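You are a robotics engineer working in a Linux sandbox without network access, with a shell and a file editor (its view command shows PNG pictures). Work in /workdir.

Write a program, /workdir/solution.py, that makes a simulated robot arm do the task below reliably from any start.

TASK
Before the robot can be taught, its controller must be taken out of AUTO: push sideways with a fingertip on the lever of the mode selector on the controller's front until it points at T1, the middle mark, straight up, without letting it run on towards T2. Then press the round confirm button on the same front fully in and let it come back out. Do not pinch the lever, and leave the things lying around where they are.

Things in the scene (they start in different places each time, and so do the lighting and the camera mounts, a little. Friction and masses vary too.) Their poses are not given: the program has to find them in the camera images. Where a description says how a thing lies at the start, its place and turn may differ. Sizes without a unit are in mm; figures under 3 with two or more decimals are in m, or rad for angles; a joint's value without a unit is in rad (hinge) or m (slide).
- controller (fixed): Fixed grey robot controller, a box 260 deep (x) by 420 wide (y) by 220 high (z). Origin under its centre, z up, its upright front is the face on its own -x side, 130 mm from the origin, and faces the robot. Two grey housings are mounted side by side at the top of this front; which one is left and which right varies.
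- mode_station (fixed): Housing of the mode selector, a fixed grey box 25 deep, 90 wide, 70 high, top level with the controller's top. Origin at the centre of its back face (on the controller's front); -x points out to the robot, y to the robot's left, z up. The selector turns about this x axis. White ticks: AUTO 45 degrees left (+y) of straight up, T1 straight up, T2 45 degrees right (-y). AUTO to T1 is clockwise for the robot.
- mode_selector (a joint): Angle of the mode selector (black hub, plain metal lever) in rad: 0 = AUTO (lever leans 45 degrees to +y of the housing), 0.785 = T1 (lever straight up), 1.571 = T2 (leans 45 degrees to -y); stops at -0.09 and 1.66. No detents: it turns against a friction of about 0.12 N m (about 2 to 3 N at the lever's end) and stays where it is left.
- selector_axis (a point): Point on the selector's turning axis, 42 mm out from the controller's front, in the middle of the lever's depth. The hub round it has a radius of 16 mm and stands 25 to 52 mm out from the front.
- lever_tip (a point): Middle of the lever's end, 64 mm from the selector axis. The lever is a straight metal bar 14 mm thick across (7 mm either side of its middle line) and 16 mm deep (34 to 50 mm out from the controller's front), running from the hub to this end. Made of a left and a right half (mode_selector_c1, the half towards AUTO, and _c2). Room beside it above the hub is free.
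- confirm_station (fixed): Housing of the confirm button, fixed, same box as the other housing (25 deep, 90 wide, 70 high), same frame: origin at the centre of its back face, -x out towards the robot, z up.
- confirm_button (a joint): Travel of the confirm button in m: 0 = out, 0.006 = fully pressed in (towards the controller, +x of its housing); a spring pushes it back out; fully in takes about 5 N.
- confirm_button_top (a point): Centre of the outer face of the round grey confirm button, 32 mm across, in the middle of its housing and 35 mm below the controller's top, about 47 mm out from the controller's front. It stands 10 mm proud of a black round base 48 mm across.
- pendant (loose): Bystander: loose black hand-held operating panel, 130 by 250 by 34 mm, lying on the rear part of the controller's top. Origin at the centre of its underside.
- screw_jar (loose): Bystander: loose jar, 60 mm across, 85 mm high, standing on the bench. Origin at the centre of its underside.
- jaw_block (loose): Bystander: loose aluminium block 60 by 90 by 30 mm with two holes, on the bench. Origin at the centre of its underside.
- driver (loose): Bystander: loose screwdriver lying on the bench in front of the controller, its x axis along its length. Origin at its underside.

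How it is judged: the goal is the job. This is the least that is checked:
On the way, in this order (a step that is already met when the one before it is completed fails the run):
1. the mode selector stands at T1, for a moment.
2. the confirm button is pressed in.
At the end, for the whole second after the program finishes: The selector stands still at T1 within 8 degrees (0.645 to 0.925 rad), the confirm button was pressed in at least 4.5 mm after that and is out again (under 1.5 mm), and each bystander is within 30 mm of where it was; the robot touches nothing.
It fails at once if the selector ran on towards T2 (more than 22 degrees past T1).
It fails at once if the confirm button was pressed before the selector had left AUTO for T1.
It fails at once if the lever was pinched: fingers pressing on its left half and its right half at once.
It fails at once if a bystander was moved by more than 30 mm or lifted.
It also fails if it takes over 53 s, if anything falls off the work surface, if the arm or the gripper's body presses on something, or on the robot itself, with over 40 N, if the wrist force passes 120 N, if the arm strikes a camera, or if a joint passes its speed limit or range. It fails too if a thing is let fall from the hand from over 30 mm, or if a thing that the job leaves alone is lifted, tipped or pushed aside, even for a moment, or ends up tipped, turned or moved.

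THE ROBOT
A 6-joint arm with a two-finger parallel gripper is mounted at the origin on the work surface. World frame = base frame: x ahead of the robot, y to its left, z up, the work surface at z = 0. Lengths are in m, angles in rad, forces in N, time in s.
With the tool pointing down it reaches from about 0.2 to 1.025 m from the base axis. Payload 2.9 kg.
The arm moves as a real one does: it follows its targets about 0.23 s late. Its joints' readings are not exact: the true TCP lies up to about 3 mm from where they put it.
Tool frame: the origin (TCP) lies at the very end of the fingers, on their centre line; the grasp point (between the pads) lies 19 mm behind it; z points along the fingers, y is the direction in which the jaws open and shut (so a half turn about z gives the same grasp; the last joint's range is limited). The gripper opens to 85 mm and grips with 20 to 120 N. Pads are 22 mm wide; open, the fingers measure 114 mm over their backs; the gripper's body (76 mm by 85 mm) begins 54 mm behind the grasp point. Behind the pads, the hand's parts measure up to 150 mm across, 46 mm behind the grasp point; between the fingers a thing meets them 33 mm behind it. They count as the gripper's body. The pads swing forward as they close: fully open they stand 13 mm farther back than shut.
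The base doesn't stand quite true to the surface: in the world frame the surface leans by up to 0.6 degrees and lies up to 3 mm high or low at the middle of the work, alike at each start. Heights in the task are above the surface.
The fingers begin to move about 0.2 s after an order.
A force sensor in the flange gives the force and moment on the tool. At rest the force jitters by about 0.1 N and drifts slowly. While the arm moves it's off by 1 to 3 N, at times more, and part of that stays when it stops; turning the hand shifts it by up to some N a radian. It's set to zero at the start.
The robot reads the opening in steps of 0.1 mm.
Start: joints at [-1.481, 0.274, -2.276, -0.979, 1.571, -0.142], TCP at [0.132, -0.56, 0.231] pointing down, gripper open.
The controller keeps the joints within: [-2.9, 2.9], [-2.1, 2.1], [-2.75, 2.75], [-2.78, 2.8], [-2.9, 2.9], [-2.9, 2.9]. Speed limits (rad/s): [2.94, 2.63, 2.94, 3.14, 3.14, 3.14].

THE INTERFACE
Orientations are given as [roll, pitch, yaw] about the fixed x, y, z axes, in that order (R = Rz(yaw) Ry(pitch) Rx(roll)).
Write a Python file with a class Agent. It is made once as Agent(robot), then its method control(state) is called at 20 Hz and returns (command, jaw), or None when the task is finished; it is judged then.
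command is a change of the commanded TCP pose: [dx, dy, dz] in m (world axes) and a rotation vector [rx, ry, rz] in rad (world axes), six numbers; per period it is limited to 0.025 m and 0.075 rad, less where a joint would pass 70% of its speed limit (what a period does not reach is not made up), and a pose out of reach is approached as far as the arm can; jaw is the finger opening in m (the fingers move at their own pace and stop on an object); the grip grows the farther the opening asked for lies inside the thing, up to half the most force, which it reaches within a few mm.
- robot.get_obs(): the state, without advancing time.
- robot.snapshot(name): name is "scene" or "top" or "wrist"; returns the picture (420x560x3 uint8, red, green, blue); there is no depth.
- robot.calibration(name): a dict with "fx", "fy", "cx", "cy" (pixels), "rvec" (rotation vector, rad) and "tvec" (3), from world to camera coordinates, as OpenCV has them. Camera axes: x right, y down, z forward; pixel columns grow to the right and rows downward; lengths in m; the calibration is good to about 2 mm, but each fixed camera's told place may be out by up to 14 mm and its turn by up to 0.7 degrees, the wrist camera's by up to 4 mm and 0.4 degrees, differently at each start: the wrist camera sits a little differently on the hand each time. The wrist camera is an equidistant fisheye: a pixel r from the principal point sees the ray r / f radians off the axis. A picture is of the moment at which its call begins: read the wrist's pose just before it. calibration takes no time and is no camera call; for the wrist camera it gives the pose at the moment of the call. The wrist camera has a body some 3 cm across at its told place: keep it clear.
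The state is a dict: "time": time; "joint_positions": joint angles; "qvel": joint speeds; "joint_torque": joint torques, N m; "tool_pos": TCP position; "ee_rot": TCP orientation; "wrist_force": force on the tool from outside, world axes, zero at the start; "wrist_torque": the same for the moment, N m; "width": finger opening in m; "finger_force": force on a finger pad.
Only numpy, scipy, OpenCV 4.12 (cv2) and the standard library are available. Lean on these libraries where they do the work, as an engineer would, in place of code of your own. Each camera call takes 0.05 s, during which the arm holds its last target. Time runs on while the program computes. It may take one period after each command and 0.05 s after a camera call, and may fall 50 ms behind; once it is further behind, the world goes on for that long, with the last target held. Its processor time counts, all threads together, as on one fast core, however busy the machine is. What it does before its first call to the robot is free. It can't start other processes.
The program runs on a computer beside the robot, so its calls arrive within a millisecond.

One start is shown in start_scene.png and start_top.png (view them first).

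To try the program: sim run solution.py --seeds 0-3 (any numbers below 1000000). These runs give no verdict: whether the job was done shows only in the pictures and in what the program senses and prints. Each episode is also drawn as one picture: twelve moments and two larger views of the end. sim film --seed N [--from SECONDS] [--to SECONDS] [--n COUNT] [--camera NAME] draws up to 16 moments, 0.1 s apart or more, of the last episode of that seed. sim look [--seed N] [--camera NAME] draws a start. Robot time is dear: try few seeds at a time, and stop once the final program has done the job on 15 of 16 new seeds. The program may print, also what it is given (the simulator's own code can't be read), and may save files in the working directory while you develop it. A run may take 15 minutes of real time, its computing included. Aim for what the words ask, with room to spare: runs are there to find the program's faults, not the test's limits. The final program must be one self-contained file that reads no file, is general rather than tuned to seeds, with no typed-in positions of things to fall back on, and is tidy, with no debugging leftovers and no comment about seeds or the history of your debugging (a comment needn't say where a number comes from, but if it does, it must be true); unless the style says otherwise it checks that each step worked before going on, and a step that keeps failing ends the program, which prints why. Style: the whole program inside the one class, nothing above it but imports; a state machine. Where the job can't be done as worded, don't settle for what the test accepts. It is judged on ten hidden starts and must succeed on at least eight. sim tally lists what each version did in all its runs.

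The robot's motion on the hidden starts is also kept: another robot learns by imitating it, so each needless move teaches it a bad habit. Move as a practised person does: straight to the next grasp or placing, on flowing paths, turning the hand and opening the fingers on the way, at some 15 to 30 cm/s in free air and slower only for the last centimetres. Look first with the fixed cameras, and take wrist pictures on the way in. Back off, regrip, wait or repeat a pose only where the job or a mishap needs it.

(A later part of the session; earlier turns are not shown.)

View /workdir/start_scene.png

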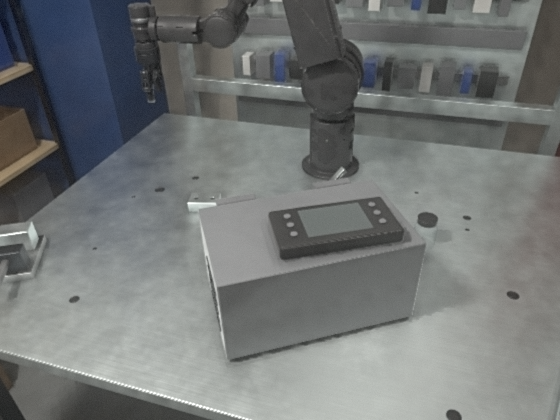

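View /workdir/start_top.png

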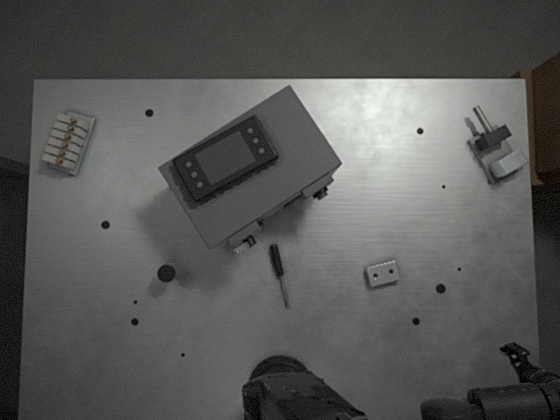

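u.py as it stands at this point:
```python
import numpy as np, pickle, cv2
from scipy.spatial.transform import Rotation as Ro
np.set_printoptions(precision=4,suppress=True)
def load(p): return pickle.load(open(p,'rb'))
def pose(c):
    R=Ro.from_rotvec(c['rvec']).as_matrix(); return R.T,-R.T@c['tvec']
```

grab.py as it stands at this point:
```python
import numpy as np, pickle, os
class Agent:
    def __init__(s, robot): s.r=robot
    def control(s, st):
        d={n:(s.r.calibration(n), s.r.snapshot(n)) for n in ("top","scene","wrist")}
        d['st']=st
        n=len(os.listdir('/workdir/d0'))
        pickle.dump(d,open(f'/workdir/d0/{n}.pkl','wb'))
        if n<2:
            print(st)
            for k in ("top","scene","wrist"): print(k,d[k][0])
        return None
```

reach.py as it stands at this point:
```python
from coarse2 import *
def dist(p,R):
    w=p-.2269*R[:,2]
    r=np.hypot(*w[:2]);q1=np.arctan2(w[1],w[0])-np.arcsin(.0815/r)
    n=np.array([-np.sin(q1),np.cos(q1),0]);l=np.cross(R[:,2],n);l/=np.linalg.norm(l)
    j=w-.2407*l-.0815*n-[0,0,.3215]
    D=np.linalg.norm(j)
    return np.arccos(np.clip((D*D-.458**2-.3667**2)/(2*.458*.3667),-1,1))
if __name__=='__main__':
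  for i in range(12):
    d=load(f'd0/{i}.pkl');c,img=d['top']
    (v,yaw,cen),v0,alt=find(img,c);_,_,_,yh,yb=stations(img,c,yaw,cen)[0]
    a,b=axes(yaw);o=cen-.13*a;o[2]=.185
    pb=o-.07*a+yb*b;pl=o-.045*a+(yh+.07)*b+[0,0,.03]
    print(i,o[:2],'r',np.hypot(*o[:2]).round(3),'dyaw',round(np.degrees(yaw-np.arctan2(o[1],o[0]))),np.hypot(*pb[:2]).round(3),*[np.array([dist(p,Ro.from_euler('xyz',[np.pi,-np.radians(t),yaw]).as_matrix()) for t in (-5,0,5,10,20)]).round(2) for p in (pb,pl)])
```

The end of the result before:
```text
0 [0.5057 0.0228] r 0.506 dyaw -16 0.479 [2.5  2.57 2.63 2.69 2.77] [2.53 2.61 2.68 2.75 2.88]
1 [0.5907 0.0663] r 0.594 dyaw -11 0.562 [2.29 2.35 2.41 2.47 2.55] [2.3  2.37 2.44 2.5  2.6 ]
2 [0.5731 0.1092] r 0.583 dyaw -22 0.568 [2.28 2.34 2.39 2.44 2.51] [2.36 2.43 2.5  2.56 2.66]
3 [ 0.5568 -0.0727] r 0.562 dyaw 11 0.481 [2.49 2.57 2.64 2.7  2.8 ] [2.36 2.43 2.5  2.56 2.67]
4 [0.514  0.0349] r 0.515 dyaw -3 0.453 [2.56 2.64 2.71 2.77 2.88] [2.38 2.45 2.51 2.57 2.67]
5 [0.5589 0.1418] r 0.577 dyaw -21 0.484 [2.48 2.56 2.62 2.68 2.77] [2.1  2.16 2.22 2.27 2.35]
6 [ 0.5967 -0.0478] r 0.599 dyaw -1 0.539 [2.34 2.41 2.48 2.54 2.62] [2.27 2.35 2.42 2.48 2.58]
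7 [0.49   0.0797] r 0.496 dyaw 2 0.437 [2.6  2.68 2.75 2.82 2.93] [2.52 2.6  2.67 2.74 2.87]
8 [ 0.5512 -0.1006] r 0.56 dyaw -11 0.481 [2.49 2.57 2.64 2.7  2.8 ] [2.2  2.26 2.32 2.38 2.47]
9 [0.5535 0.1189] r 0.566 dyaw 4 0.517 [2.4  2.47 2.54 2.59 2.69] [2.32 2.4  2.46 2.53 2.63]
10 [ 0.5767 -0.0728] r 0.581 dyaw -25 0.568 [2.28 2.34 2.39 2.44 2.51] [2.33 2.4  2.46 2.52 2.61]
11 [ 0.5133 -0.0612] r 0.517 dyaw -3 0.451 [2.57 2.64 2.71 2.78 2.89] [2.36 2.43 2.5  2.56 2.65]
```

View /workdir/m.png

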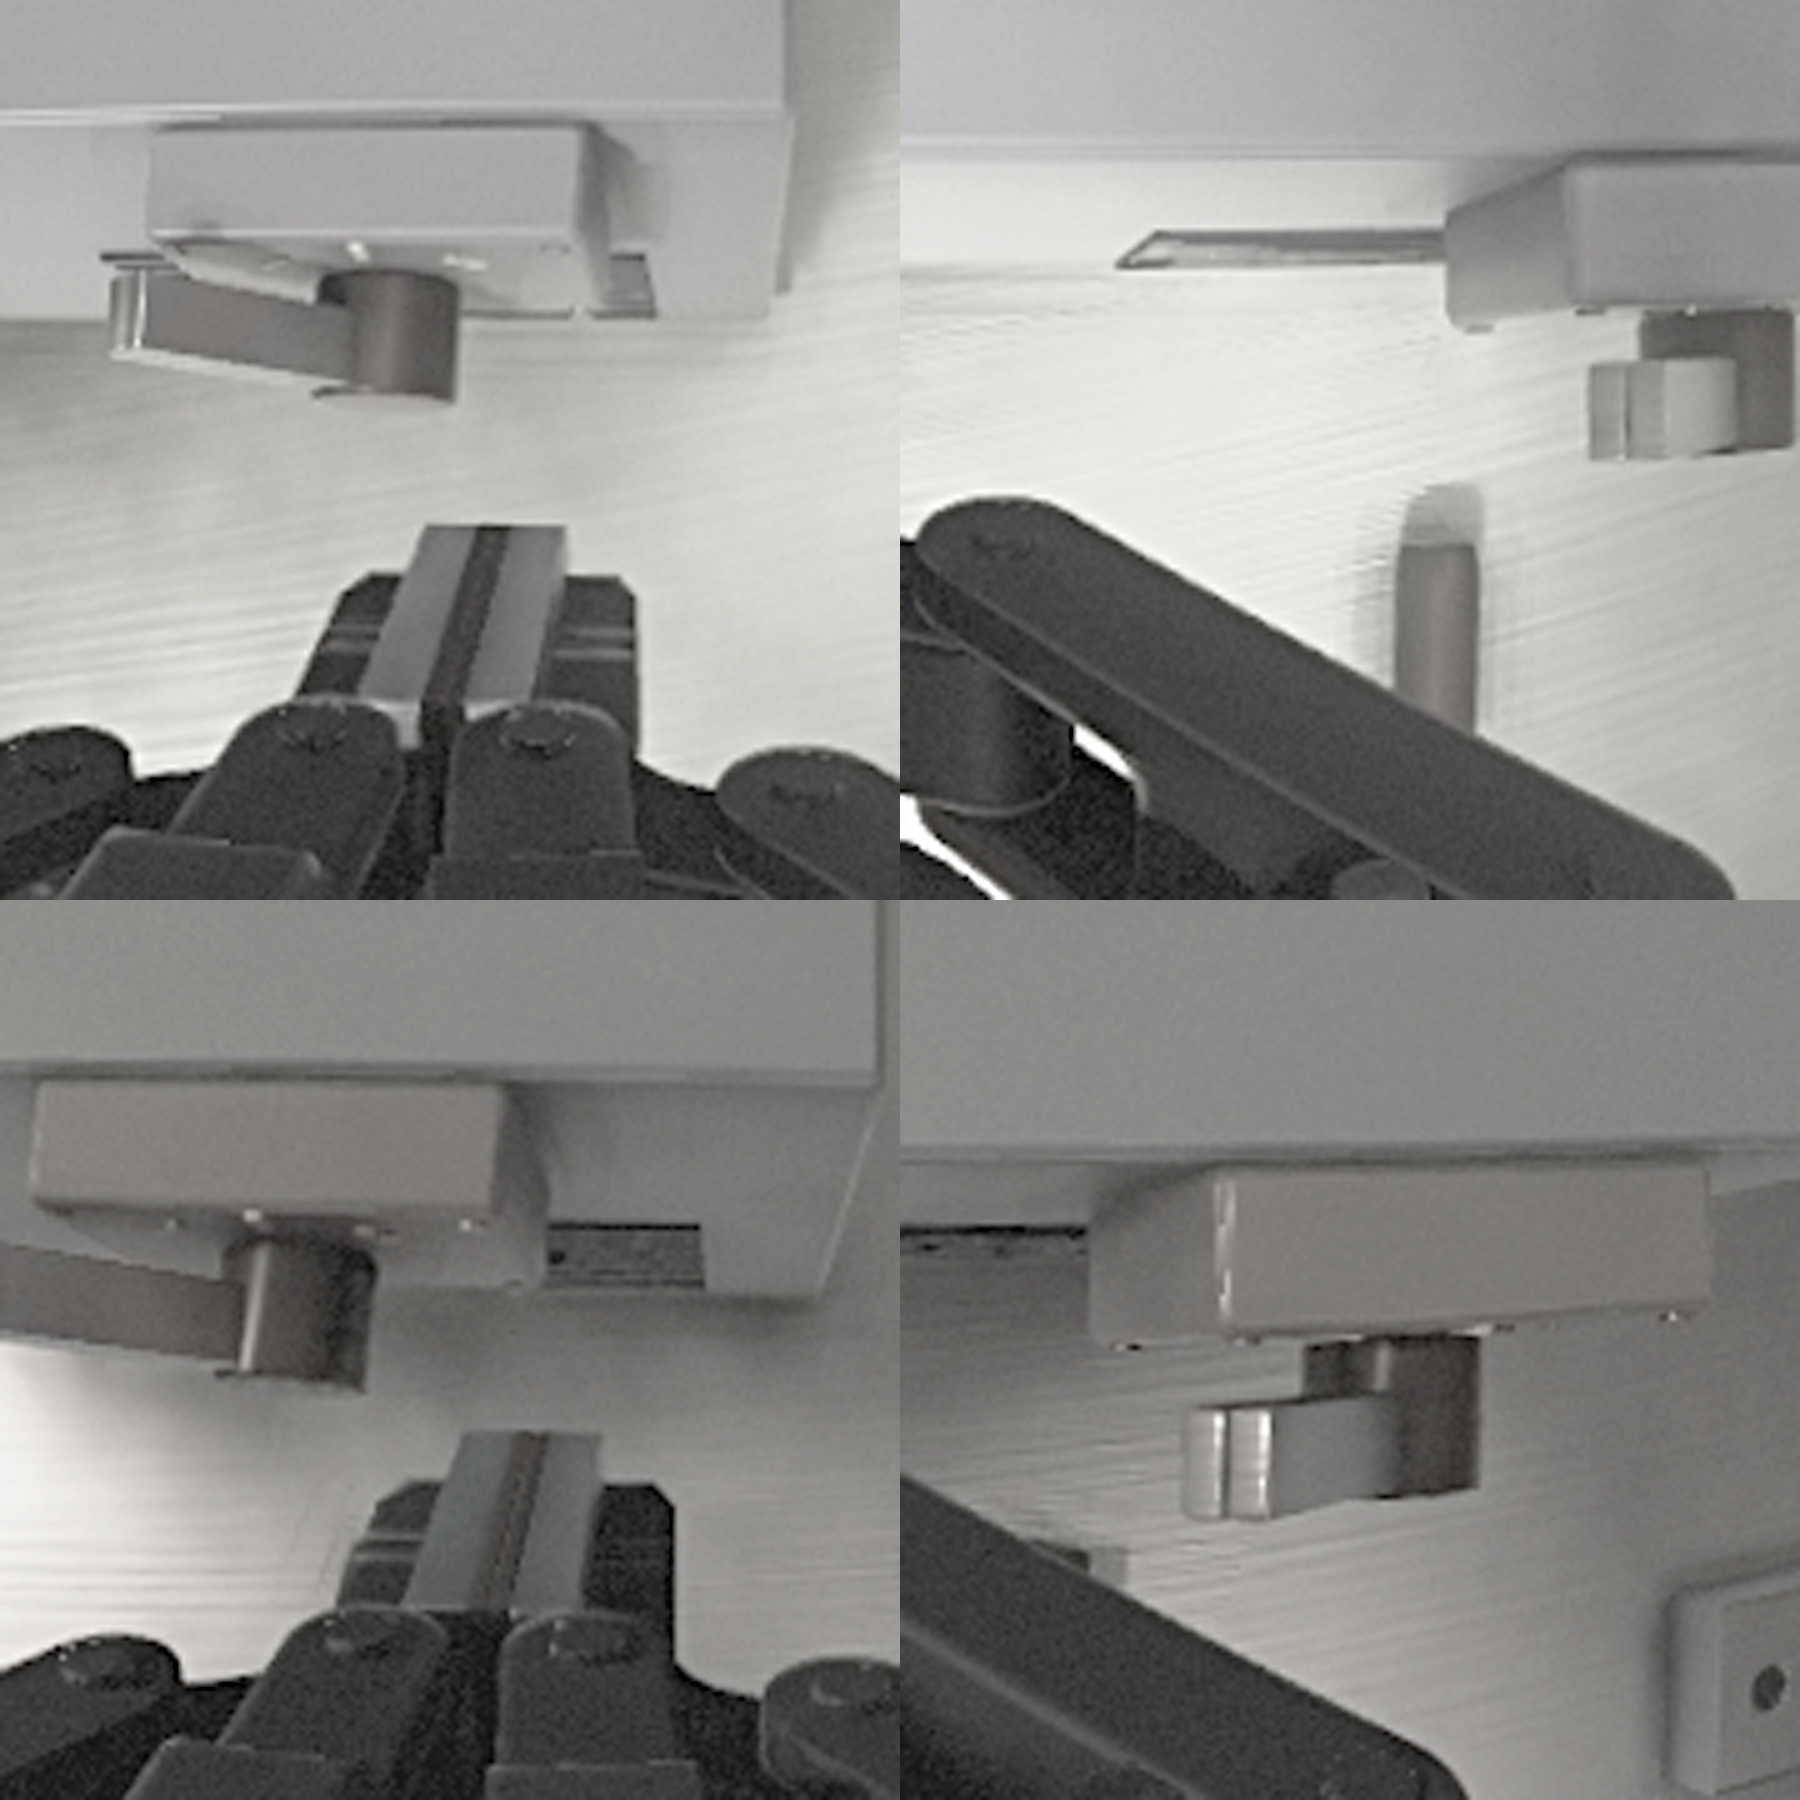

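```bash
cd /workdir; python3 -c "
from u import *
I=[]
for k in (1,7):
    d=load(f'd0/{k}.pkl');im=d['wrist'][1][:,:,::-1]
    I.append(np.hstack([cv2.resize(im[240:360,50:190],None,fx=6,fy=6,interpolation=cv2.INTER_CUBIC),cv2.resize(im[240:360,300:440],None,fx=6,fy=6,interpolation=cv2.INTER_CUBIC)]))
cv2.imwrite('m.png',(255*(np.vstack(I)/255.)**.55).astype(np.uint8))
"; sim film --seed 1 --from 8.5 --to 11 --n 1 --camera scene
```

View /workdir/m.png

```text
picture: /workdir/pics/part_0_1.png
```

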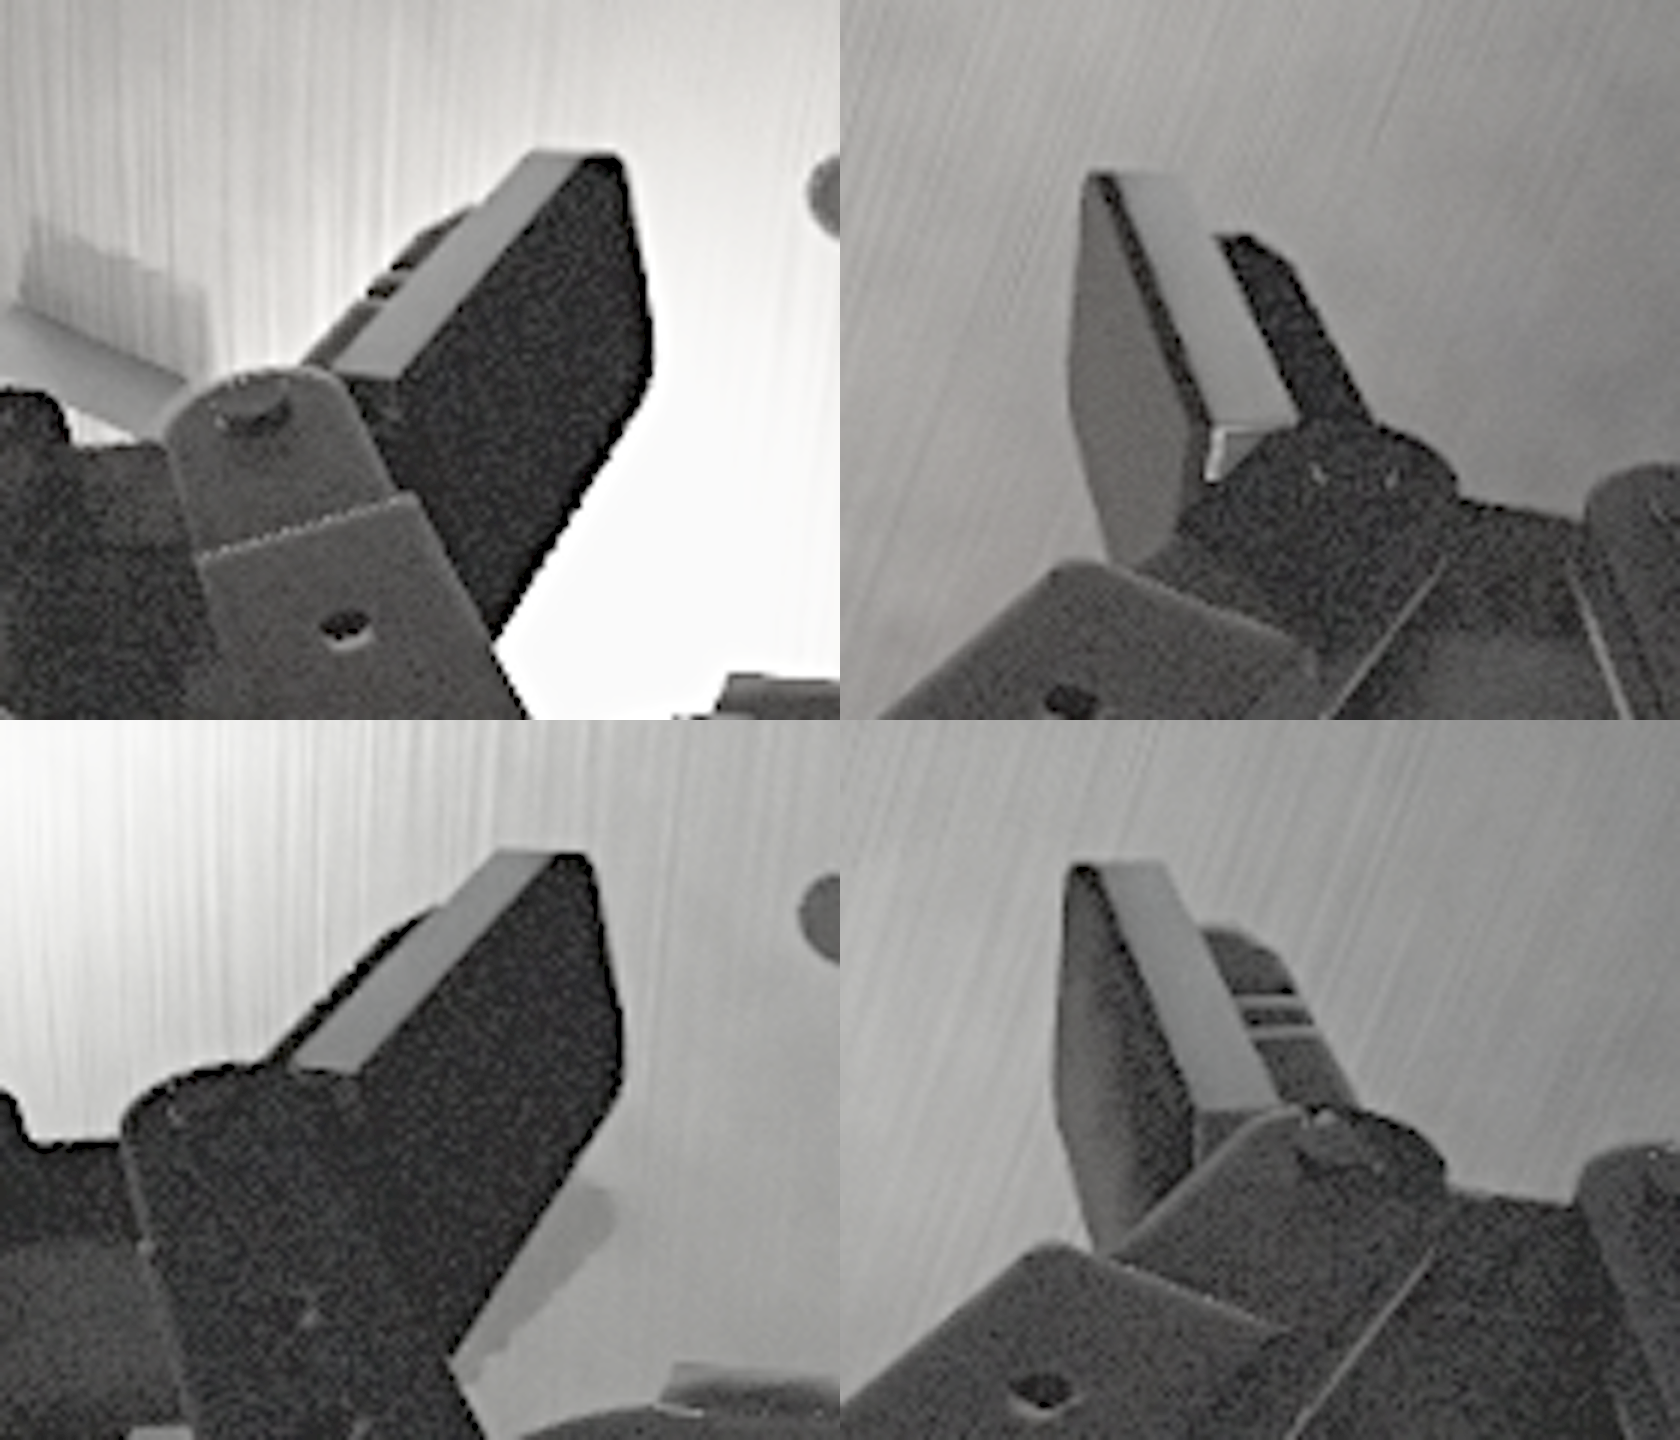

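```bash
cd /workdir; cat > solution.py <<'E'
import cv2
import numpy as np
from scipy.interpolate import BSpline
from scipy.optimize import minimize
from scipy.spatial.transform import Rotation


class Agent:
    """Turns the mode selector from AUTO to T1, then presses the confirm button.

    The hand stays upright with the fingers shut. The top camera finds the controller and tells
    the two housings apart; wrist pictures taken on the move refine each one and check the result.

    States: locate -> approach -> push -> cross -> press -> retreat -> done (or failed).

    Station coordinates are (out, left, up) from the centre of a housing's back face.
    Lever angles are measured from straight up, positive towards AUTO.
    """

    # The controller and its stations.
    BOX_DEPTH, BOX_WIDTH, BOX_HEIGHT = 0.260, 0.420, 0.220
    HOUSING_DEPTH, HOUSING_HALF_WIDTH, HOUSING_HALF_HEIGHT = 0.025, 0.045, 0.035
    HUB_RADIUS, HUB_FACE = 0.016, 0.052
    LEVER_LENGTH, LEVER_HALF, LEVER_BACK, LEVER_FRONT = 0.064, 0.007, 0.034, 0.050
    AUTO = np.radians(45)
    BASE_RADIUS, BASE_FACE = 0.024, 0.037
    BUTTON_RADIUS, BUTTON_FACE, BUTTON_TRAVEL = 0.016, 0.047, 0.006

    # The shut fingers, from their centre line.
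    PAD_HALF_WIDTH, PAD_BACK, PAD_RUBBER, FINGER_BACK = 0.011, 0.007, 0.0017, 0.014

    # The arm's links, and the elbow angle that plans stay under.
    SHOULDER_HEIGHT, UPPER_ARM, FOREARM = 0.3215, 0.458, 0.3667
    WRIST_OFFSET, WRIST_LINK, HAND_LENGTH = 0.0815, 0.2407, 0.2269
    MAX_ELBOW = 2.68

    # Motion.
    PERIOD, MAX_STEP, MAX_TURN, ACCELERATION = 0.05, 0.024, 0.07, 0.6
    PUSH_OUT, PUSH_OVERLAP, PUSH_GAP = 0.043, 0.014, 0.012
    PRESS_UP, PRESS_GAP, CREEP_SPEED = -0.004, 0.012, 0.006

    # Checks.
    MIN_TOP_MATCH, MIN_EDGE_MATCH = 1.2, 0.3
    LEVER_TOLERANCE = np.radians(5)
    PRESSED_FORCE, BUMP_FORCE = 9.0, 25.0
    MAX_TRIES, TIME_LIMIT = 3, 48.0

    def __init__(self, robot):
        cv2.setNumThreads(1)
        self.robot = robot
        self.state, self.entered = "locate", 0.0
        self.obs = None
        self.sent_pos = self.sent_rot = None    # the pose the arm has been told so far
        self.goal_pos = self.goal_rot = None    # the pose it should be told now
        self.frame = None                       # columns: out, left, up
        self.hand = self.lean = None            # working orientation and its backward lean
        self.station = {}                       # name -> world position
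        self.views = {"selector": [], "button": []}
        self.finger_match = 0.0
        self.mount_error = np.zeros(3)          # of the wrist camera, tool frame
        self.last_picture = -1.0
        self.tries = {"locate": 0, "push": 0, "press": 0}
        self.lever_angle = self.AUTO
        self.push_side = 1                      # +1: finger left of the lever, -1: right of it
        self.push_end = 0.0                     # lever angle at which the push is planned to stop
        self.lever_views = []
        self.button_views = []
        self.force_zero = np.zeros(3)
        self.path = None

    # ------------------------------------------------------------------ state machine

    def control(self, state):
        self.obs = state
        if self.sent_pos is None:
            self.sent_pos = self.goal_pos = np.array(state["tool_pos"])
            self.sent_rot = self.goal_rot = Rotation.from_euler("xyz", state["ee_rot"])
        if state["time"] > self.TIME_LIMIT:
            self.fail("out of time")
        elif np.linalg.norm(state["wrist_force"]) > self.BUMP_FORCE and self.state in (
                "approach", "push", "cross"):
            self.fail("the hand ran into something")
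        else:
            getattr(self, "state_" + self.state)()
        if self.state in ("done", "failed"):
            return None
        return self.command(), 0.0

    def enter(self, state):
        self.state, self.entered = state, self.now()

    def fail(self, reason):
        print(f"Stopped in state '{self.state}': {reason}.")
        self.state = "failed"

    def retry(self, step, reason):
        """Counts a failed try; True if another is allowed."""
        self.tries[step] += 1
        if self.tries[step] >= self.MAX_TRIES:
            self.fail(reason)
        return self.state != "failed"

    def state_locate(self):
        """Finds both stations with the top camera and sets off for the lever."""
        match, yaw, selector, button = self.find_controller()
        if match < self.MIN_TOP_MATCH:
            self.retry("locate", "the top camera does not show the controller")
            return
        self.frame = self.front_frame(yaw)
        self.station = {"selector": selector, "button": button}
        self.choose_hand(yaw)

        beside = self.beside_lever()
        over = self.world("selector", [0.085, 0.0, 0.095])
        middle = (self.goal_pos + over) / 2
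        middle[:2] *= max(1.0, 0.46 / np.linalg.norm(middle[:2]))
        middle[2] = over[2] + 0.01
        self.plan("selector", [(self.local("selector", middle), 0.30),
                               (self.local("selector", over), 0.22),
                               ([0.050, beside[1] + 0.004, 0.080], 0.13),
                               (beside, 0.08)])
        self.enter("approach")

    def state_approach(self):
        """Swings to the lever's left, and comes down only once the wrist camera has found it."""
        if self.remaining() > 0.3:
            self.look_at("selector")
        closing_in = self.remaining() < 0.75
        if closing_in and len(self.views["selector"]) < 2:
            self.hold("the wrist camera does not show the selector")
        elif self.follow():
            self.start_push()

    def start_push(self):
        angles = np.linspace(self.lever_angle, self.push_end, 7)
        speeds = np.linspace(0.07, 0.025, len(angles))
        self.plan("selector", [(self.on_lever(a), v) for a, v in zip(angles, speeds)])
        self.enter("push")

    def state_push(self):
        """Carries the lever's end along its arc with the back of one finger."""
        if not (self.follow() and self.arrived()):
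            return
        here = self.on_lever(self.push_end)
        aside = here + [0.004, self.push_side * 0.014, 0.0]
        before = self.before_button(self.PRESS_GAP)
        to_button = self.local("selector", self.station["button"])
        way = np.sign(to_button[1])
        points = [(aside, 0.10)]
        if way != self.push_side:
            points += [([0.085, aside[1], 0.058], 0.15), ([0.085, way * 0.04, 0.058], 0.22)]
        points = [(point - to_button, speed) for point, speed in points]
        points += [(before + [0.004, -way * 0.05, 0.045], 0.22),
                   (before + [0.004, 0.0, 0.004], 0.12),
                   (before, 0.06)]
        self.plan("button", points)
        self.lever_views = []
        self.enter("cross")

    def state_cross(self):
        """Moves over to the button, checking the lever and refining the button on the way."""
        if len(self.lever_views) < 2:
            self.look_at_lever()
            if len(self.lever_views) == 2 and abs(self.lever_angle) > self.LEVER_TOLERANCE:
                self.push_again()
                return
        elif self.remaining() > 0.2:
            self.look_at("button")
        closing_in = self.remaining() < 0.45
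        if closing_in and len(self.lever_views) < 2:
            self.hold("the wrist camera does not show the lever")
        elif closing_in and not self.views["button"]:
            self.hold("the wrist camera does not show the button")
        elif self.follow():
            self.start_press()

    def push_again(self):
        """Goes back to a lever that stopped off T1, from whichever side it leans to."""
        if not self.retry("push", f"the lever stays {np.degrees(self.lever_angle):.0f} deg off T1"):
            return
        side = 1 if self.lever_angle > 0 else -1
        shortfall = np.clip(self.lever_angle, -0.15, 0.15) if side == self.push_side else 0.0
        self.push_side, self.push_end = side, self.push_end * (side == self.push_side) - shortfall
        beside = self.beside_lever()
        here = self.local("selector", self.goal_pos)
        self.plan("selector", [([0.085, here[1], 0.075], 0.15), ([0.085, beside[1], 0.075], 0.15),
                               (beside, 0.08)])
        self.enter("approach")

    def start_press(self):
        self.force_zero = np.array(self.obs["wrist_force"])
        self.plan("button", [(self.before_button(0.0), 0.04),
                             (self.before_button(-0.003), 0.015)])
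        self.enter("press")

    def state_press(self):
        """Presses until the force shows the button's end stop, well above its spring."""
        force = (self.obs["wrist_force"] - self.force_zero) @ self.frame[:, 0]
        depth = self.before_button(0.0)[0] - self.local("button", self.obs["tool_pos"])[0]
        if force > self.PRESSED_FORCE:
            self.start_retreat(pressed=depth > self.BUTTON_TRAVEL / 2)
        elif depth > self.BUTTON_TRAVEL + 0.008:
            self.start_retreat(pressed=False)
        elif self.remaining() > 0:
            self.follow()
        else:
            self.goal_pos = self.goal_pos - self.frame[:, 0] * self.CREEP_SPEED * self.PERIOD

    def start_retreat(self, pressed):
        self.pressed = pressed
        clear = self.before_button(self.PRESS_GAP + 0.004)
        self.plan("button", [(clear, 0.10), (clear + [0.008, 0.0, 0.055], 0.18)])
        self.enter("retreat")

    def state_retreat(self):
        """Lets the button out, lifts clear and sees that it has come back."""
        if not (self.follow() and self.arrived(0.008)):
            return
        if not self.pressed:
            if self.retry("press", "the button's end stop was not felt where it should be"):
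                self.views["button"] = []
                before = self.before_button(self.PRESS_GAP)
                self.plan("button", [(before + [0.004, 0.0, 0.004], 0.08), (before, 0.06)])
                self.enter("cross")
        elif self.button_depression() < self.BUTTON_TRAVEL / 2:
            print(f"Done: lever {np.degrees(self.lever_angle):+.1f} deg from T1, "
                  "button pressed and out again.")
            self.enter("done")
        elif self.now() - self.entered > self.path["time"][-1] + 2.0:
            self.fail("the button has not come back out")

    # ------------------------------------------------------------------ geometry

    @staticmethod
    def front_frame(yaw):
        c, s = np.cos(yaw), np.sin(yaw)
        return np.array([[-c, -s, 0.0], [-s, c, 0.0], [0.0, 0.0, 1.0]])

    def world(self, name, points):
        return self.station[name] + np.asarray(points) @ self.frame.T

    def local(self, name, points):
        return (np.asarray(points) - self.station[name]) @ self.frame

    def on_lever(self, angle):
        """TCP position at which the finger's back touches the corner of the lever's end."""
        s, c, half = np.sin(angle), np.cos(angle), self.push_side * self.LEVER_HALF
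        return np.array([self.PUSH_OUT,
                         self.LEVER_LENGTH * s + half * c + self.push_side * self.FINGER_BACK,
                         self.LEVER_LENGTH * c - half * s - self.PUSH_OVERLAP])

    def beside_lever(self):
        return self.on_lever(self.lever_angle) + [0.0, self.push_side * self.PUSH_GAP, 0.0]

    def before_button(self, gap):
        """TCP position at which the pads' edge is `gap` in front of the button's face."""
        reach = self.PAD_HALF_WIDTH + (self.BUTTON_RADIUS - self.PRESS_UP) * np.tan(self.lean)
        return np.array([self.BUTTON_FACE + reach + gap, 0.0, self.PRESS_UP])

    def elbow_angle(self, position, rotation):
        fingers = rotation.apply([0.0, 0.0, 1.0])
        wrist = position - self.HAND_LENGTH * fingers
        turn = np.arctan2(wrist[1], wrist[0]) - np.arcsin(self.WRIST_OFFSET / np.hypot(*wrist[:2]))
        axis = np.array([-np.sin(turn), np.cos(turn), 0.0])
        link = np.cross(fingers, axis)
        span = (wrist - self.WRIST_LINK * link / np.linalg.norm(link) - self.WRIST_OFFSET * axis
                - [0.0, 0.0, self.SHOULDER_HEIGHT])
        cosine = (span @ span - self.UPPER_ARM ** 2 - self.FOREARM ** 2) / (
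            2 * self.UPPER_ARM * self.FOREARM)
        return np.arccos(np.clip(cosine, -1.0, 1.0))

    def choose_hand(self, yaw):
        """Upright and square to the front; leaning a little if the elbow would fold too far."""
        spots = [self.world("button", [0.090, 0.0, self.PRESS_UP]),
                 self.world("selector", [0.100, 0.0, 0.058]),
                 self.world("selector", self.beside_lever() + [0.015, 0.0, 0.0])]
        for self.lean in np.radians(np.arange(0, 11, 2)):
            self.hand = Rotation.from_euler("xyz", [np.pi, self.lean, yaw])
            if max(self.elbow_angle(spot, self.hand) for spot in spots) < self.MAX_ELBOW:
                break

    # ------------------------------------------------------------------ motion

    def now(self):
        return self.robot.get_obs()["time"]

    def plan(self, name, waypoints):
        """A smooth timed path from the present goal past (station point, speed) waypoints."""
        points = np.array([self.goal_pos] + [self.world(name, p) for p, _ in waypoints])
        speeds = np.array([waypoints[0][1]] + [v for _, v in waypoints])
        knots = np.r_[0, 0, np.linspace(0, 1, len(points) - 1), 1, 1]
        curve = BSpline(knots, np.column_stack([points, speeds]), 2)(np.linspace(0, 1, 200))
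        points, speeds = curve[:, :3], curve[:, 3]
        steps = np.maximum(np.linalg.norm(np.diff(points, axis=0), axis=1), 1e-9)
        speeds[[0, -1]] = 0.0
        for i, step in enumerate(steps):
            speeds[i + 1] = min(speeds[i + 1], np.sqrt(speeds[i] ** 2 + 2 * self.ACCELERATION * step))
        for i, step in reversed(list(enumerate(steps))):
            speeds[i] = min(speeds[i], np.sqrt(speeds[i + 1] ** 2 + 2 * self.ACCELERATION * step))
        self.path = {
            "points": points, "time": np.r_[0, np.cumsum(2 * steps / (speeds[1:] + speeds[:-1]))],
            "name": name, "planned_for": self.station[name].copy(), "shift": np.zeros(3),
            "turn": (self.goal_rot * self.hand.inv()).as_rotvec(),
            "clock": 0.0, "last": self.now() - self.PERIOD, "held": 0.0}

    def remaining(self):
        return self.path["time"][-1] - self.path["clock"]

    def follow(self):
        """Advances along the path, blending in better estimates of its station; True at its end."""
        path, now = self.path, self.now()
        step = min(now - path["last"], 2 * self.PERIOD)
        path["clock"], path["last"] = path["clock"] + step, now
        change = self.station[path["name"]] - path["planned_for"] - path["shift"]
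        path["shift"] += change * min(1.0, step / np.clip(self.remaining(), step, 0.25))
        self.goal_pos = path["shift"] + [np.interp(path["clock"], path["time"], axis)
                                         for axis in path["points"].T]
        u = min(1.0, path["clock"] / (0.75 * path["time"][-1]))
        self.goal_rot = Rotation.from_rotvec(path["turn"] * (1 - u * u * (3 - 2 * u))) * self.hand
        return self.remaining() <= 0

    def hold(self, reason):
        """Waits on the path for a missing observation, but not for long."""
        now = self.now()
        self.path["held"] += now - self.path["last"]
        self.path["last"] = now
        if self.path["held"] > 3.0:
            self.fail(reason)

    def arrived(self, tolerance=0.001):
        """True once the arm has caught up with the path's end, or has had the time to."""
        return (np.linalg.norm(self.obs["tool_pos"] - self.goal_pos) < tolerance
                or self.remaining() < -0.45)

    def command(self):
        move = self.goal_pos - self.sent_pos
        turn = (self.goal_rot * self.sent_rot.inv()).as_rotvec()
        move *= self.MAX_STEP / max(self.MAX_STEP, np.linalg.norm(move))
        turn *= self.MAX_TURN / max(self.MAX_TURN, np.linalg.norm(turn))
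        self.sent_pos = self.sent_pos + move
        self.sent_rot = Rotation.from_rotvec(turn) * self.sent_rot
        return np.r_[move, turn]

    # ------------------------------------------------------------------ top camera

    @staticmethod
    def log_grey(picture):
        return cv2.GaussianBlur(np.log(picture.mean(axis=2, dtype=np.float32) + 8), (0, 0), 0.7)

    @staticmethod
    def rectify(image, camera, corner, row_step, column_step, shape):
        """Resamples a pinhole picture on a grid lying in a plane of the world."""
        rotation = cv2.Rodrigues(camera["rvec"])[0]
        lens = np.array([[camera["fx"], 0, camera["cx"]], [0, camera["fy"], camera["cy"]], [0, 0, 1]])
        homography = lens @ np.column_stack(
            [rotation @ column_step, rotation @ row_step, rotation @ corner + camera["tvec"]])
        return cv2.warpPerspective(image, homography, shape[::-1], borderMode=cv2.BORDER_REPLICATE,
                                   flags=cv2.INTER_LINEAR | cv2.WARP_INVERSE_MAP)

    def find_controller(self):
        """The likeliest outlines of the top, decided between by the stations along their front."""
        camera = self.robot.calibration("top")
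        image = self.log_grey(self.robot.snapshot("top"))
        below_camera = -cv2.Rodrigues(camera["rvec"])[0].T @ camera["tvec"]
        below_camera[2] = self.BOX_HEIGHT
        outlines = [self.match_outline(image, camera, below_camera, yaw, 0.004, 0.48)
                    for yaw in np.radians(np.arange(-60, 61, 3))]
        results = []
        for _, yaw, centre in sorted(outlines, key=lambda o: -o[0])[:5]:
            edges, yaw, centre = max(
                (self.match_outline(image, camera, centre, yaw + turn, 0.002, 0.012)
                 for turn in np.radians(np.arange(-2, 2.1, 0.5))), key=lambda o: o[0])
            match, selector, button = self.match_stations(image, camera, centre, yaw)
            results.append((edges + match, yaw, selector, button))
        return max(results, key=lambda r: r[0])

    def match_outline(self, image, camera, around, yaw, cell, reach):
        """Best place, at one yaw, for a rectangle with edges along all four sides."""
        out, left, _ = self.front_frame(yaw).T * cell
        n, rows, columns = (round(d / cell) for d in (reach, self.BOX_DEPTH / 2, self.BOX_WIDTH / 2))
        flat = self.rectify(image, camera, around - out * (n + rows) - left * (n + columns),
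                            out, left, (2 * (n + rows) + 1, 2 * (n + columns) + 1))
        long = np.abs(cv2.blur(cv2.Sobel(flat, -1, 0, 1, ksize=1), (9, 1)))
        short = np.abs(cv2.blur(cv2.Sobel(flat, -1, 1, 0, ksize=1), (1, 9)))
        long = cv2.blur(long / (long + 0.05), (2 * columns + 1, 1))[:, columns:-columns]
        short = cv2.blur(short / (short + 0.05), (1, 2 * rows + 1))[rows:-rows]
        score = long[:-2 * rows] * long[2 * rows:] * short[:, :-2 * columns] * short[:, 2 * columns:]
        _, best, _, (j, i) = cv2.minMaxLoc(score)
        return best ** 0.25, yaw, around + out * (i - n) + left * (j - n)

    def match_stations(self, image, camera, centre, yaw):
        """Matches the hub's and the button's dark shapes, one to each half of the front."""
        cell = 0.002
        o, y = np.meshgrid(np.arange(0.021, 0.060, cell), np.arange(-0.035, 0.036, cell), indexing="ij")
        proud = o > self.HOUSING_DEPTH
        hub = np.select([(o > self.LEVER_BACK) & (o < self.LEVER_FRONT) & (y > 0.004),
                         proud & (o < self.HUB_FACE) & (abs(y) < self.HUB_RADIUS)], [-0.5, -1.0])
        button = np.select([proud & (o < self.BASE_FACE) & (abs(y) < self.BASE_RADIUS),
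                            proud & (o < self.BUTTON_FACE) & (abs(y) < self.BUTTON_RADIUS)], [-1.0, -0.45])
        out, left, up = self.front_frame(yaw).T
        front = centre + out * self.BOX_DEPTH / 2 - up * self.HOUSING_HALF_HEIGHT
        places = np.arange(-0.170, 0.171, cell)
        strip = self.rectify(image, camera, front + out * (o[0, 0] - 4 * cell) + up * 0.005
                             + left * (places[0] + y[0, 0]), out * cell, left * cell,
                             (o.shape[0] + 8, o.shape[1] + len(places) - 1))
        hub, button = (cv2.matchTemplate(strip, cv2.GaussianBlur(np.float32(shape), (0, 0), 1),
                                         cv2.TM_CCOEFF_NORMED).max(axis=0) for shape in (hub, button))
        apart = (np.outer(places, places) < 0) & (
            abs(places[:, None] - places) > 2 * self.HOUSING_HALF_WIDTH)
        pairs = np.where(apart, (hub[:, None] + button) / 2, -1.0)
        i, j = np.unravel_index(pairs.argmax(), pairs.shape)
        return pairs[i, j], front + left * places[i], front + left * places[j]

    # ------------------------------------------------------------------ wrist camera

    def wrist_camera(self):
        """The wrist camera's told pose and lens, and the tool's pose, at this moment."""
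        told, obs = self.robot.calibration("wrist"), self.robot.get_obs()
        rotation = cv2.Rodrigues(told["rvec"])[0]
        return {"rotation": rotation, "position": -rotation.T @ told["tvec"],
                "focal": np.array([told["fx"], told["fy"]]), "centre": np.array([told["cx"], told["cy"]]),
                "tool": Rotation.from_euler("xyz", obs["ee_rot"]).as_matrix(), "tcp": obs["tool_pos"]}

    def take_view(self):
        """A wrist picture as gradients, with the hand blanked out once it has been measured."""
        view = self.wrist_camera()
        self.last_picture = self.now()
        image = self.log_grey(self.robot.snapshot("wrist"))
        view["gradient"] = cv2.merge([cv2.Sobel(image, -1, 1, 0, scale=1 / 8),
                                      cv2.Sobel(image, -1, 0, 1, scale=1 / 8)])
        self.measure_mount(view)
        view["gradient"][self.hand_mask(view)] = 0
        return view

    def project(self, view, points):
        eye = view["position"] + view["tool"] @ self.mount_error
        rays = (points - eye) @ view["rotation"].T
        radius = np.hypot(rays[..., 0], rays[..., 1]) + 1e-9
        return view["centre"] + view["focal"] * rays[..., :2] * (
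            np.arctan2(radius, rays[..., 2]) / radius)[..., None]

    def hand_mask(self, view):
        half = [(0.011, 0.010, 0.003), (0.009, 0.017, -0.003), (0.012, 0.017, -0.035),
                (0.012, 0.040, -0.040), (0.012, 0.080, -0.060), (0.030, 0.060, -0.110)]
        outline = np.array(half + [(x, -y, z) for x, y, z in reversed(half)])
        pixels = self.project(view, view["tcp"] + outline @ view["tool"].T)
        mask = np.zeros(view["gradient"].shape[:2], np.uint8)
        return cv2.fillPoly(mask, [np.int32(pixels)], 1) > 0

    def edge_match(self, view, edges, shifts):
        """How well edges (pairs of world points) lie on the picture's, for each shift; 0 to 1."""
        ends = self.project(view, edges)
        along = ends[:, 1] - ends[:, 0]
        along /= np.linalg.norm(along, axis=1, keepdims=True) + 1e-9
        pixels = self.project(view, edges.mean(axis=1) + np.reshape(shifts, (-1, 1, 3)))
        gradient = cv2.remap(view["gradient"], np.float32(pixels), None, cv2.INTER_LINEAR)
        across = abs(gradient[..., 0] * along[:, 1] - gradient[..., 1] * along[:, 0])
        astray = abs(gradient[..., 0] * along[:, 0] + gradient[..., 1] * along[:, 1])
        return (across / (across + astray + 0.04)).mean(axis=1)

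    @staticmethod
    def chain(points):
        return np.stack([points[:-1], points[1:]], axis=1)

    def line(self, start, end, pieces):
        return self.chain(np.linspace(start, end, pieces + 1))

    @staticmethod
    def grid(reach, step):
        ticks = np.arange(-reach, reach + step / 2, step)
        return np.array(np.meshgrid(ticks, ticks, [0.0])).reshape(3, -1).T

    def measure_mount(self, view):
        """Finds where the camera really sits on the hand from where it sees the shut pads."""
        if self.obs["width"] > 0.001:
            return
        x = self.PAD_HALF_WIDTH
        edges = [self.line([x, y, -0.001], [x, y, -0.025], 8)
                 for y in (-self.PAD_BACK, -self.PAD_RUBBER, self.PAD_RUBBER, self.PAD_BACK)]
        edges.append(self.line([x, -self.PAD_BACK, 0.0], [x, self.PAD_BACK, 0.0], 16))
        edges = view["tcp"] + np.concatenate(edges) @ view["tool"].T
        errors = self.grid(0.007, 0.00035)
        self.finger_match += self.edge_match(view, edges, (self.mount_error - errors) @ view["tool"].T)
        self.mount_error = errors[self.finger_match.argmax()]

    def cylinder_edges(self, eye, radius, back, face):
        """Both flanks and the near half of the front rim, as seen from `eye`."""
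        spread = np.arccos(radius / np.hypot(eye[1], eye[2]))
        angles = np.arctan2(eye[1], eye[2]) + np.linspace(-spread, spread, 13)
        rim = np.column_stack([np.full(13, face), radius * np.sin(angles), radius * np.cos(angles)])
        pieces = round((face - back) / 0.002)
        return np.concatenate([self.chain(rim)] + [self.line(p, [back, p[1], p[2]], pieces)
                                                   for p in rim[[0, -1]]])

    def lever_edges(self, eye, angle):
        """The end face, and the long edges of the flank that is turned to `eye`."""
        along = np.array([0.0, np.sin(angle), np.cos(angle)])
        side = np.array([0.0, np.cos(angle), -np.sin(angle)]) * self.LEVER_HALF
        side *= 1 if side @ eye > 0 else -1
        back, front = (along * self.LEVER_LENGTH + [out, 0, 0] for out in (self.LEVER_BACK, self.LEVER_FRONT))
        edges = [self.line(back + k * side, front + k * side, 8) for k in (-1, 0, 1)]
        for end in (back, front):
            edges += [self.line(end - side, end + side, 6), self.line(end + side, end + side - 0.045 * along, 6)]
        return np.concatenate(edges)

    def station_edges(self, name, view):
        eye = self.local(name, view["position"])
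        d, w, h = self.HOUSING_DEPTH, self.HOUSING_HALF_WIDTH, self.HOUSING_HALF_HEIGHT
        edges = [self.line([out, -w, h], [out, w, h], 15) for out in (0.0, d)]
        edges += [self.line([0.0, y, h], [d, y, h], 12) for y in (-w, w)]
        if name == "selector":
            edges += [self.cylinder_edges(eye, self.HUB_RADIUS, d + 0.003, self.HUB_FACE),
                      self.lever_edges(eye, self.lever_angle)]
        else:
            edges += [self.cylinder_edges(eye, self.BASE_RADIUS, d, self.BASE_FACE),
                      self.cylinder_edges(eye, self.BUTTON_RADIUS, self.BASE_FACE, self.BUTTON_FACE)]
        return self.world(name, np.concatenate(edges))

    def in_sight(self, name):
        """True if the station is well inside the wrist picture and the last one is not too recent."""
        camera = self.wrist_camera()
        offset = self.project(camera, self.world(name, [0.03, 0.0, 0.02])) - camera["centre"]
        return (abs(offset[0]) < 200 and -160 < offset[1] < 45
                and self.now() - self.last_picture > 0.19)

    def look_at(self, name):
        """Takes a picture if the station is in sight and fits the station to its last few."""
        if not self.in_sight(name):
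            return
        view = self.take_view()
        edges = self.station_edges(name, view)
        settled = len(self.views["selector"]) >= 2
        shifts = (self.grid(0.012, 0.001) if settled else self.grid(0.036, 0.0015)) @ self.frame.T
        match = self.edge_match(view, edges, shifts)
        if match.max() < self.MIN_EDGE_MATCH:
            return
        shift = shifts[match.argmax()]
        if np.linalg.norm(shift) > 0.007:
            self.views[name] = []
        self.views[name] = self.views[name][-3:] + [view]
        models = [(v, self.station_edges(name, v)) for v in self.views[name]]
        height = self.station[name][2] - (self.BOX_HEIGHT - self.HOUSING_HALF_HEIGHT)

        def cost(d):
            return 0.01 * ((height + d[2]) / 0.005) ** 2 - sum(self.edge_match(v, e, d)[0] for v, e in models)

        simplex = shift + np.vstack([np.zeros(3), np.diag([0.001, 0.001, 0.003])])
        shift = minimize(cost, shift, method="Nelder-Mead",
                         options={"initial_simplex": simplex, "xatol": 1e-4, "maxfev": 45}).x
        for moved in ("selector", "button") if name == "selector" else ("button",):
            self.station[moved] = self.station[moved] + shift

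    def look_at_lever(self):
        """Measures the lever's angle once the finger has let go of it."""
        moved = self.local("selector", self.obs["tool_pos"]) - self.on_lever(self.push_end)
        if np.linalg.norm(moved) < 0.008 or self.now() - self.last_picture < 0.14:
            return
        self.lever_views.append(self.take_view())
        if len(self.lever_views) < 2:
            return
        angles = np.radians(np.arange(-30, 51, 1.0))
        shifts = np.outer([-0.001, 0.0, 0.001], self.frame[:, 0])
        match = np.mean([[self.edge_match(v, self.world("selector", self.lever_edges(
            self.local("selector", v["position"]), a)), shifts).max() for a in angles]
            for v in self.lever_views], axis=0)
        if match.max() < self.MIN_EDGE_MATCH:
            self.lever_views.pop(0)
        else:
            self.lever_angle = angles[match.argmax()]

    def button_depression(self):
        """How far in the button stands, from the distance between its rim and its base's."""
        view = self.take_view()
        shifts = self.grid(0.003, 0.0005) @ self.frame.T
        shift = shifts[self.edge_match(view, self.station_edges("button", view), shifts).argmax()]
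        rim = self.cylinder_edges(self.local("button", view["position"]), self.BUTTON_RADIUS,
                                  self.BUTTON_FACE, self.BUTTON_FACE)
        depths = np.arange(-0.002, self.BUTTON_TRAVEL + 0.0001, 0.0005)
        match = self.edge_match(view, self.world("button", rim), shift - np.outer(depths, self.frame[:, 0]))
        return depths[match.argmax()]
E
cat > mkdev.py <<'E'
import sys
s=open('solution.py').read().replace('class Agent:','class Base:')
s+='''
import pickle,time
class Rec:
    def __init__(s,r): s.r=r; s.pics=[]; s.tag=None
    def get_obs(s): return s.r.get_obs()
    def calibration(s,n): return s.r.calibration(n)
    def snapshot(s,n):
        o,c=s.r.get_obs(),s.r.calibration(n); im=s.r.snapshot(n); s.pics.append(dict(cam=n,obs=o,cal=c,im=im,state=s.tag)); return im
class Agent(Base):
    def __init__(s,r):
        super().__init__(Rec(r)); s.log=[]
    def control(s,st):
        s.robot.tag=s.state; n=len(s.robot.pics); t=time.process_time()
        c=super().control(st)
        e=dict(st=st,state=s.state,goal=s.goal_pos.copy(),station={k:v.copy() for k,v in s.station.items()},mount=s.mount_error.copy(),lever=s.lever_angle,cpu=time.process_time()-t,nv={k:len(v) for k,v in s.views.items()},held=s.path['held'] if s.path else 0)
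        s.log.append(e)
        for p in s.robot.pics[n:]: p['after']=e
        if c is None:
            key='%03d_%03d'%tuple(abs(s.robot.pics[0]['cal']['tvec'][1:]*1e4)%1000)
            print('log',key,'lean',np.degrees(s.lean))
            pickle.dump(dict(log=s.log,pics=s.robot.pics,frame=s.frame,lean=s.lean),open('/workdir/%s/%s.pkl'%(DIR,key),'wb'))
        return c
'''.replace('DIR',repr(sys.argv[1]))
if len(sys.argv)>2: s+=open(sys.argv[2]).read()
import os;os.makedirs(sys.argv[1],exist_ok=True)
open('dev.py','w').write(s)
E
cat > off.py <<'E'
from u import *
from solution import Agent
import glob,time
class Fake:
    def set(s,c,im,o): s.c,s.im,s.o=c,im,o
    def get_obs(s): return s.o
    def calibration(s,n): return s.c
    def snapshot(s,n): return s.im
def draw(A,view,im,names,S=3):
    I=cv2.resize(im[:,:,::-1],None,fx=S,fy=S,interpolation=cv2.INTER_CUBIC);I=(255*(I/255.)**.7).astype(np.uint8)
    for n in names:
        for p in A.project(view,A.station_edges(n,view).mean(1)): cv2.circle(I,tuple(int(round(x)) for x in (p+.5)*S-.5),1,(0,0,255),-1)
    P=np.array([[.011,y,z] for y in (-.007,0,.007) for z in (0,-.01,-.02)])
    for p in A.project(view,view['tcp']+P@view['tool'].T): cv2.circle(I,tuple(int(round(x)) for x in (p+.5)*S-.5),1,(0,255,0),-1)
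    return I
def crop(A,view,I,n,S=3,w=480,h=300):
    c=((A.project(view,A.world(n,[.03,0.01,.03])))*S).astype(int)
    return cv2.getRectSubPix(I,(w,h),(float(c[0])+.5,float(c[1])+.5))
def tile(T,k=4):
    T=T+[T[0]*0]*(-len(T)%k); return np.vstack([np.hstack(T[i:i+k]) for i in range(0,len(T),k)])
if __name__=='__main__':
    for i in range(12):
        d=load(f'd0/{i}.pkl');F=Fake();F.set(*d['top'],d['st']);A=Agent(F);t=time.time();r=A.find_controller();t=time.time()-t
        A.control(d['st'])
        print(i,round(r[0],2),np.degrees(r[1]).round(1),r[2],r[3],round(t,2),np.degrees(A.lean),A.path['time'][-1].round(2))
    T=[]
    for f in sorted(glob.glob('d1/*')):
        d=load(f);F=Fake();F.set(*d['top'],d['log'][0][0]);A=Agent(F);A.control(d['log'][0][0]);s0=A.station['selector'].copy()
        for tag,st,c,im in d['pics']:
            F.set(c,im,st);A.obs=st;n='button' if st['time']>8.5 else 'selector'
            t=time.time();A.look_at(n);t=time.time()-t
            if A.last_picture==st['time']:
                v=A.take_view();print(tag,n,len(A.views[n]),(A.station['selector']-s0)*1e3,A.mount_error*1e3,A.edge_match(v,A.station_edges(n,v),np.zeros(3)),round(t,3))
                I=draw(A,v,im,['selector','button']);T.append(crop(A,v,I,n))
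        m=cv2.resize(A.hand_mask(v).astype(np.uint8),None,fx=3,fy=3);I[m>0,0]=120;T.append(cv2.resize(I,(480,300)))
    cv2.imwrite('m.png',tile(T))
E
python3 off.py
```

View /workdir/m.png

```text
0 1.57 -13.0 [ 0.4822 -0.0996  0.185 ] [0.5322 0.1168 0.185 ] 0.26 2.0 3.29
1 1.54 -5.0 [ 0.5819 -0.033   0.185 ] [0.6004 0.1782 0.185 ] 0.16 0.0 3.64
2 1.5 -11.0 [ 0.5499 -0.0122  0.185 ] [0.5923 0.2057 0.185 ] 0.2 0.0 3.68
3 1.54 4.0 [ 0.5639 -0.1581  0.185 ] [0.5494 0.0494 0.185 ] 0.22 0.0 3.18
4 1.52 0.5 [0.5128 0.1465 0.185 ] [ 0.5149 -0.0835  0.185 ] 0.19 2.0 4.13
5 1.51 -7.0 [0.5712 0.2418 0.185 ] [0.5488 0.0592 0.185 ] 0.21 0.0 4.56
6 1.41 -6.0 [ 0.5854 -0.1466  0.185 ] [0.6061 0.0503 0.185 ] 0.21 0.0 3.31
7 1.65 11.5 [ 0.5108 -0.025   0.185 ] [0.4661 0.1945 0.185 ] 0.21 4.0 3.47
8 1.59 -21.0 [0.5954 0.0126 0.185 ] [ 0.5137 -0.2002  0.185 ] 0.23 0.0 3.89
9 1.74 16.5 [0.5246 0.2153 0.185 ] [0.5831 0.0178 0.185 ] 0.24 0.0 4.32
10 1.61 -32.0 [ 0.5289 -0.1443  0.185 ] [0.6222 0.005  0.185 ] 0.2 0.0 3.32
11 1.54 -10.0 [0.536  0.0608 0.185 ] [ 0.4975 -0.1578  0.185 ] 0.19 2.0 3.9
mv selector 1 [ 14.5535 -18.8553  -2.8869] [3.85 2.45 0.  ] [0.5437] 0.087
mv selector 2 [ 14.3529 -19.1568  -3.4168] [3.85 2.8  0.  ] [0.5151] 0.087
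far selector 3 [ 14.2317 -18.8444  -4.1909] [3.85 2.8  0.  ] [0.5255] 0.046
mv selector 1 [-9.7933 -1.8517 -1.514 ] [ 4.2  -1.05  0.  ] [0.5742] 0.073
mv selector 2 [-11.1101  -0.8518  -3.9329] [ 4.2  -1.05  0.  ] [0.5357] 0.058
far selector 3 [-11.2075  -0.3598  -4.9536] [ 4.55 -1.05  0.  ] [0.5327] 0.049
```

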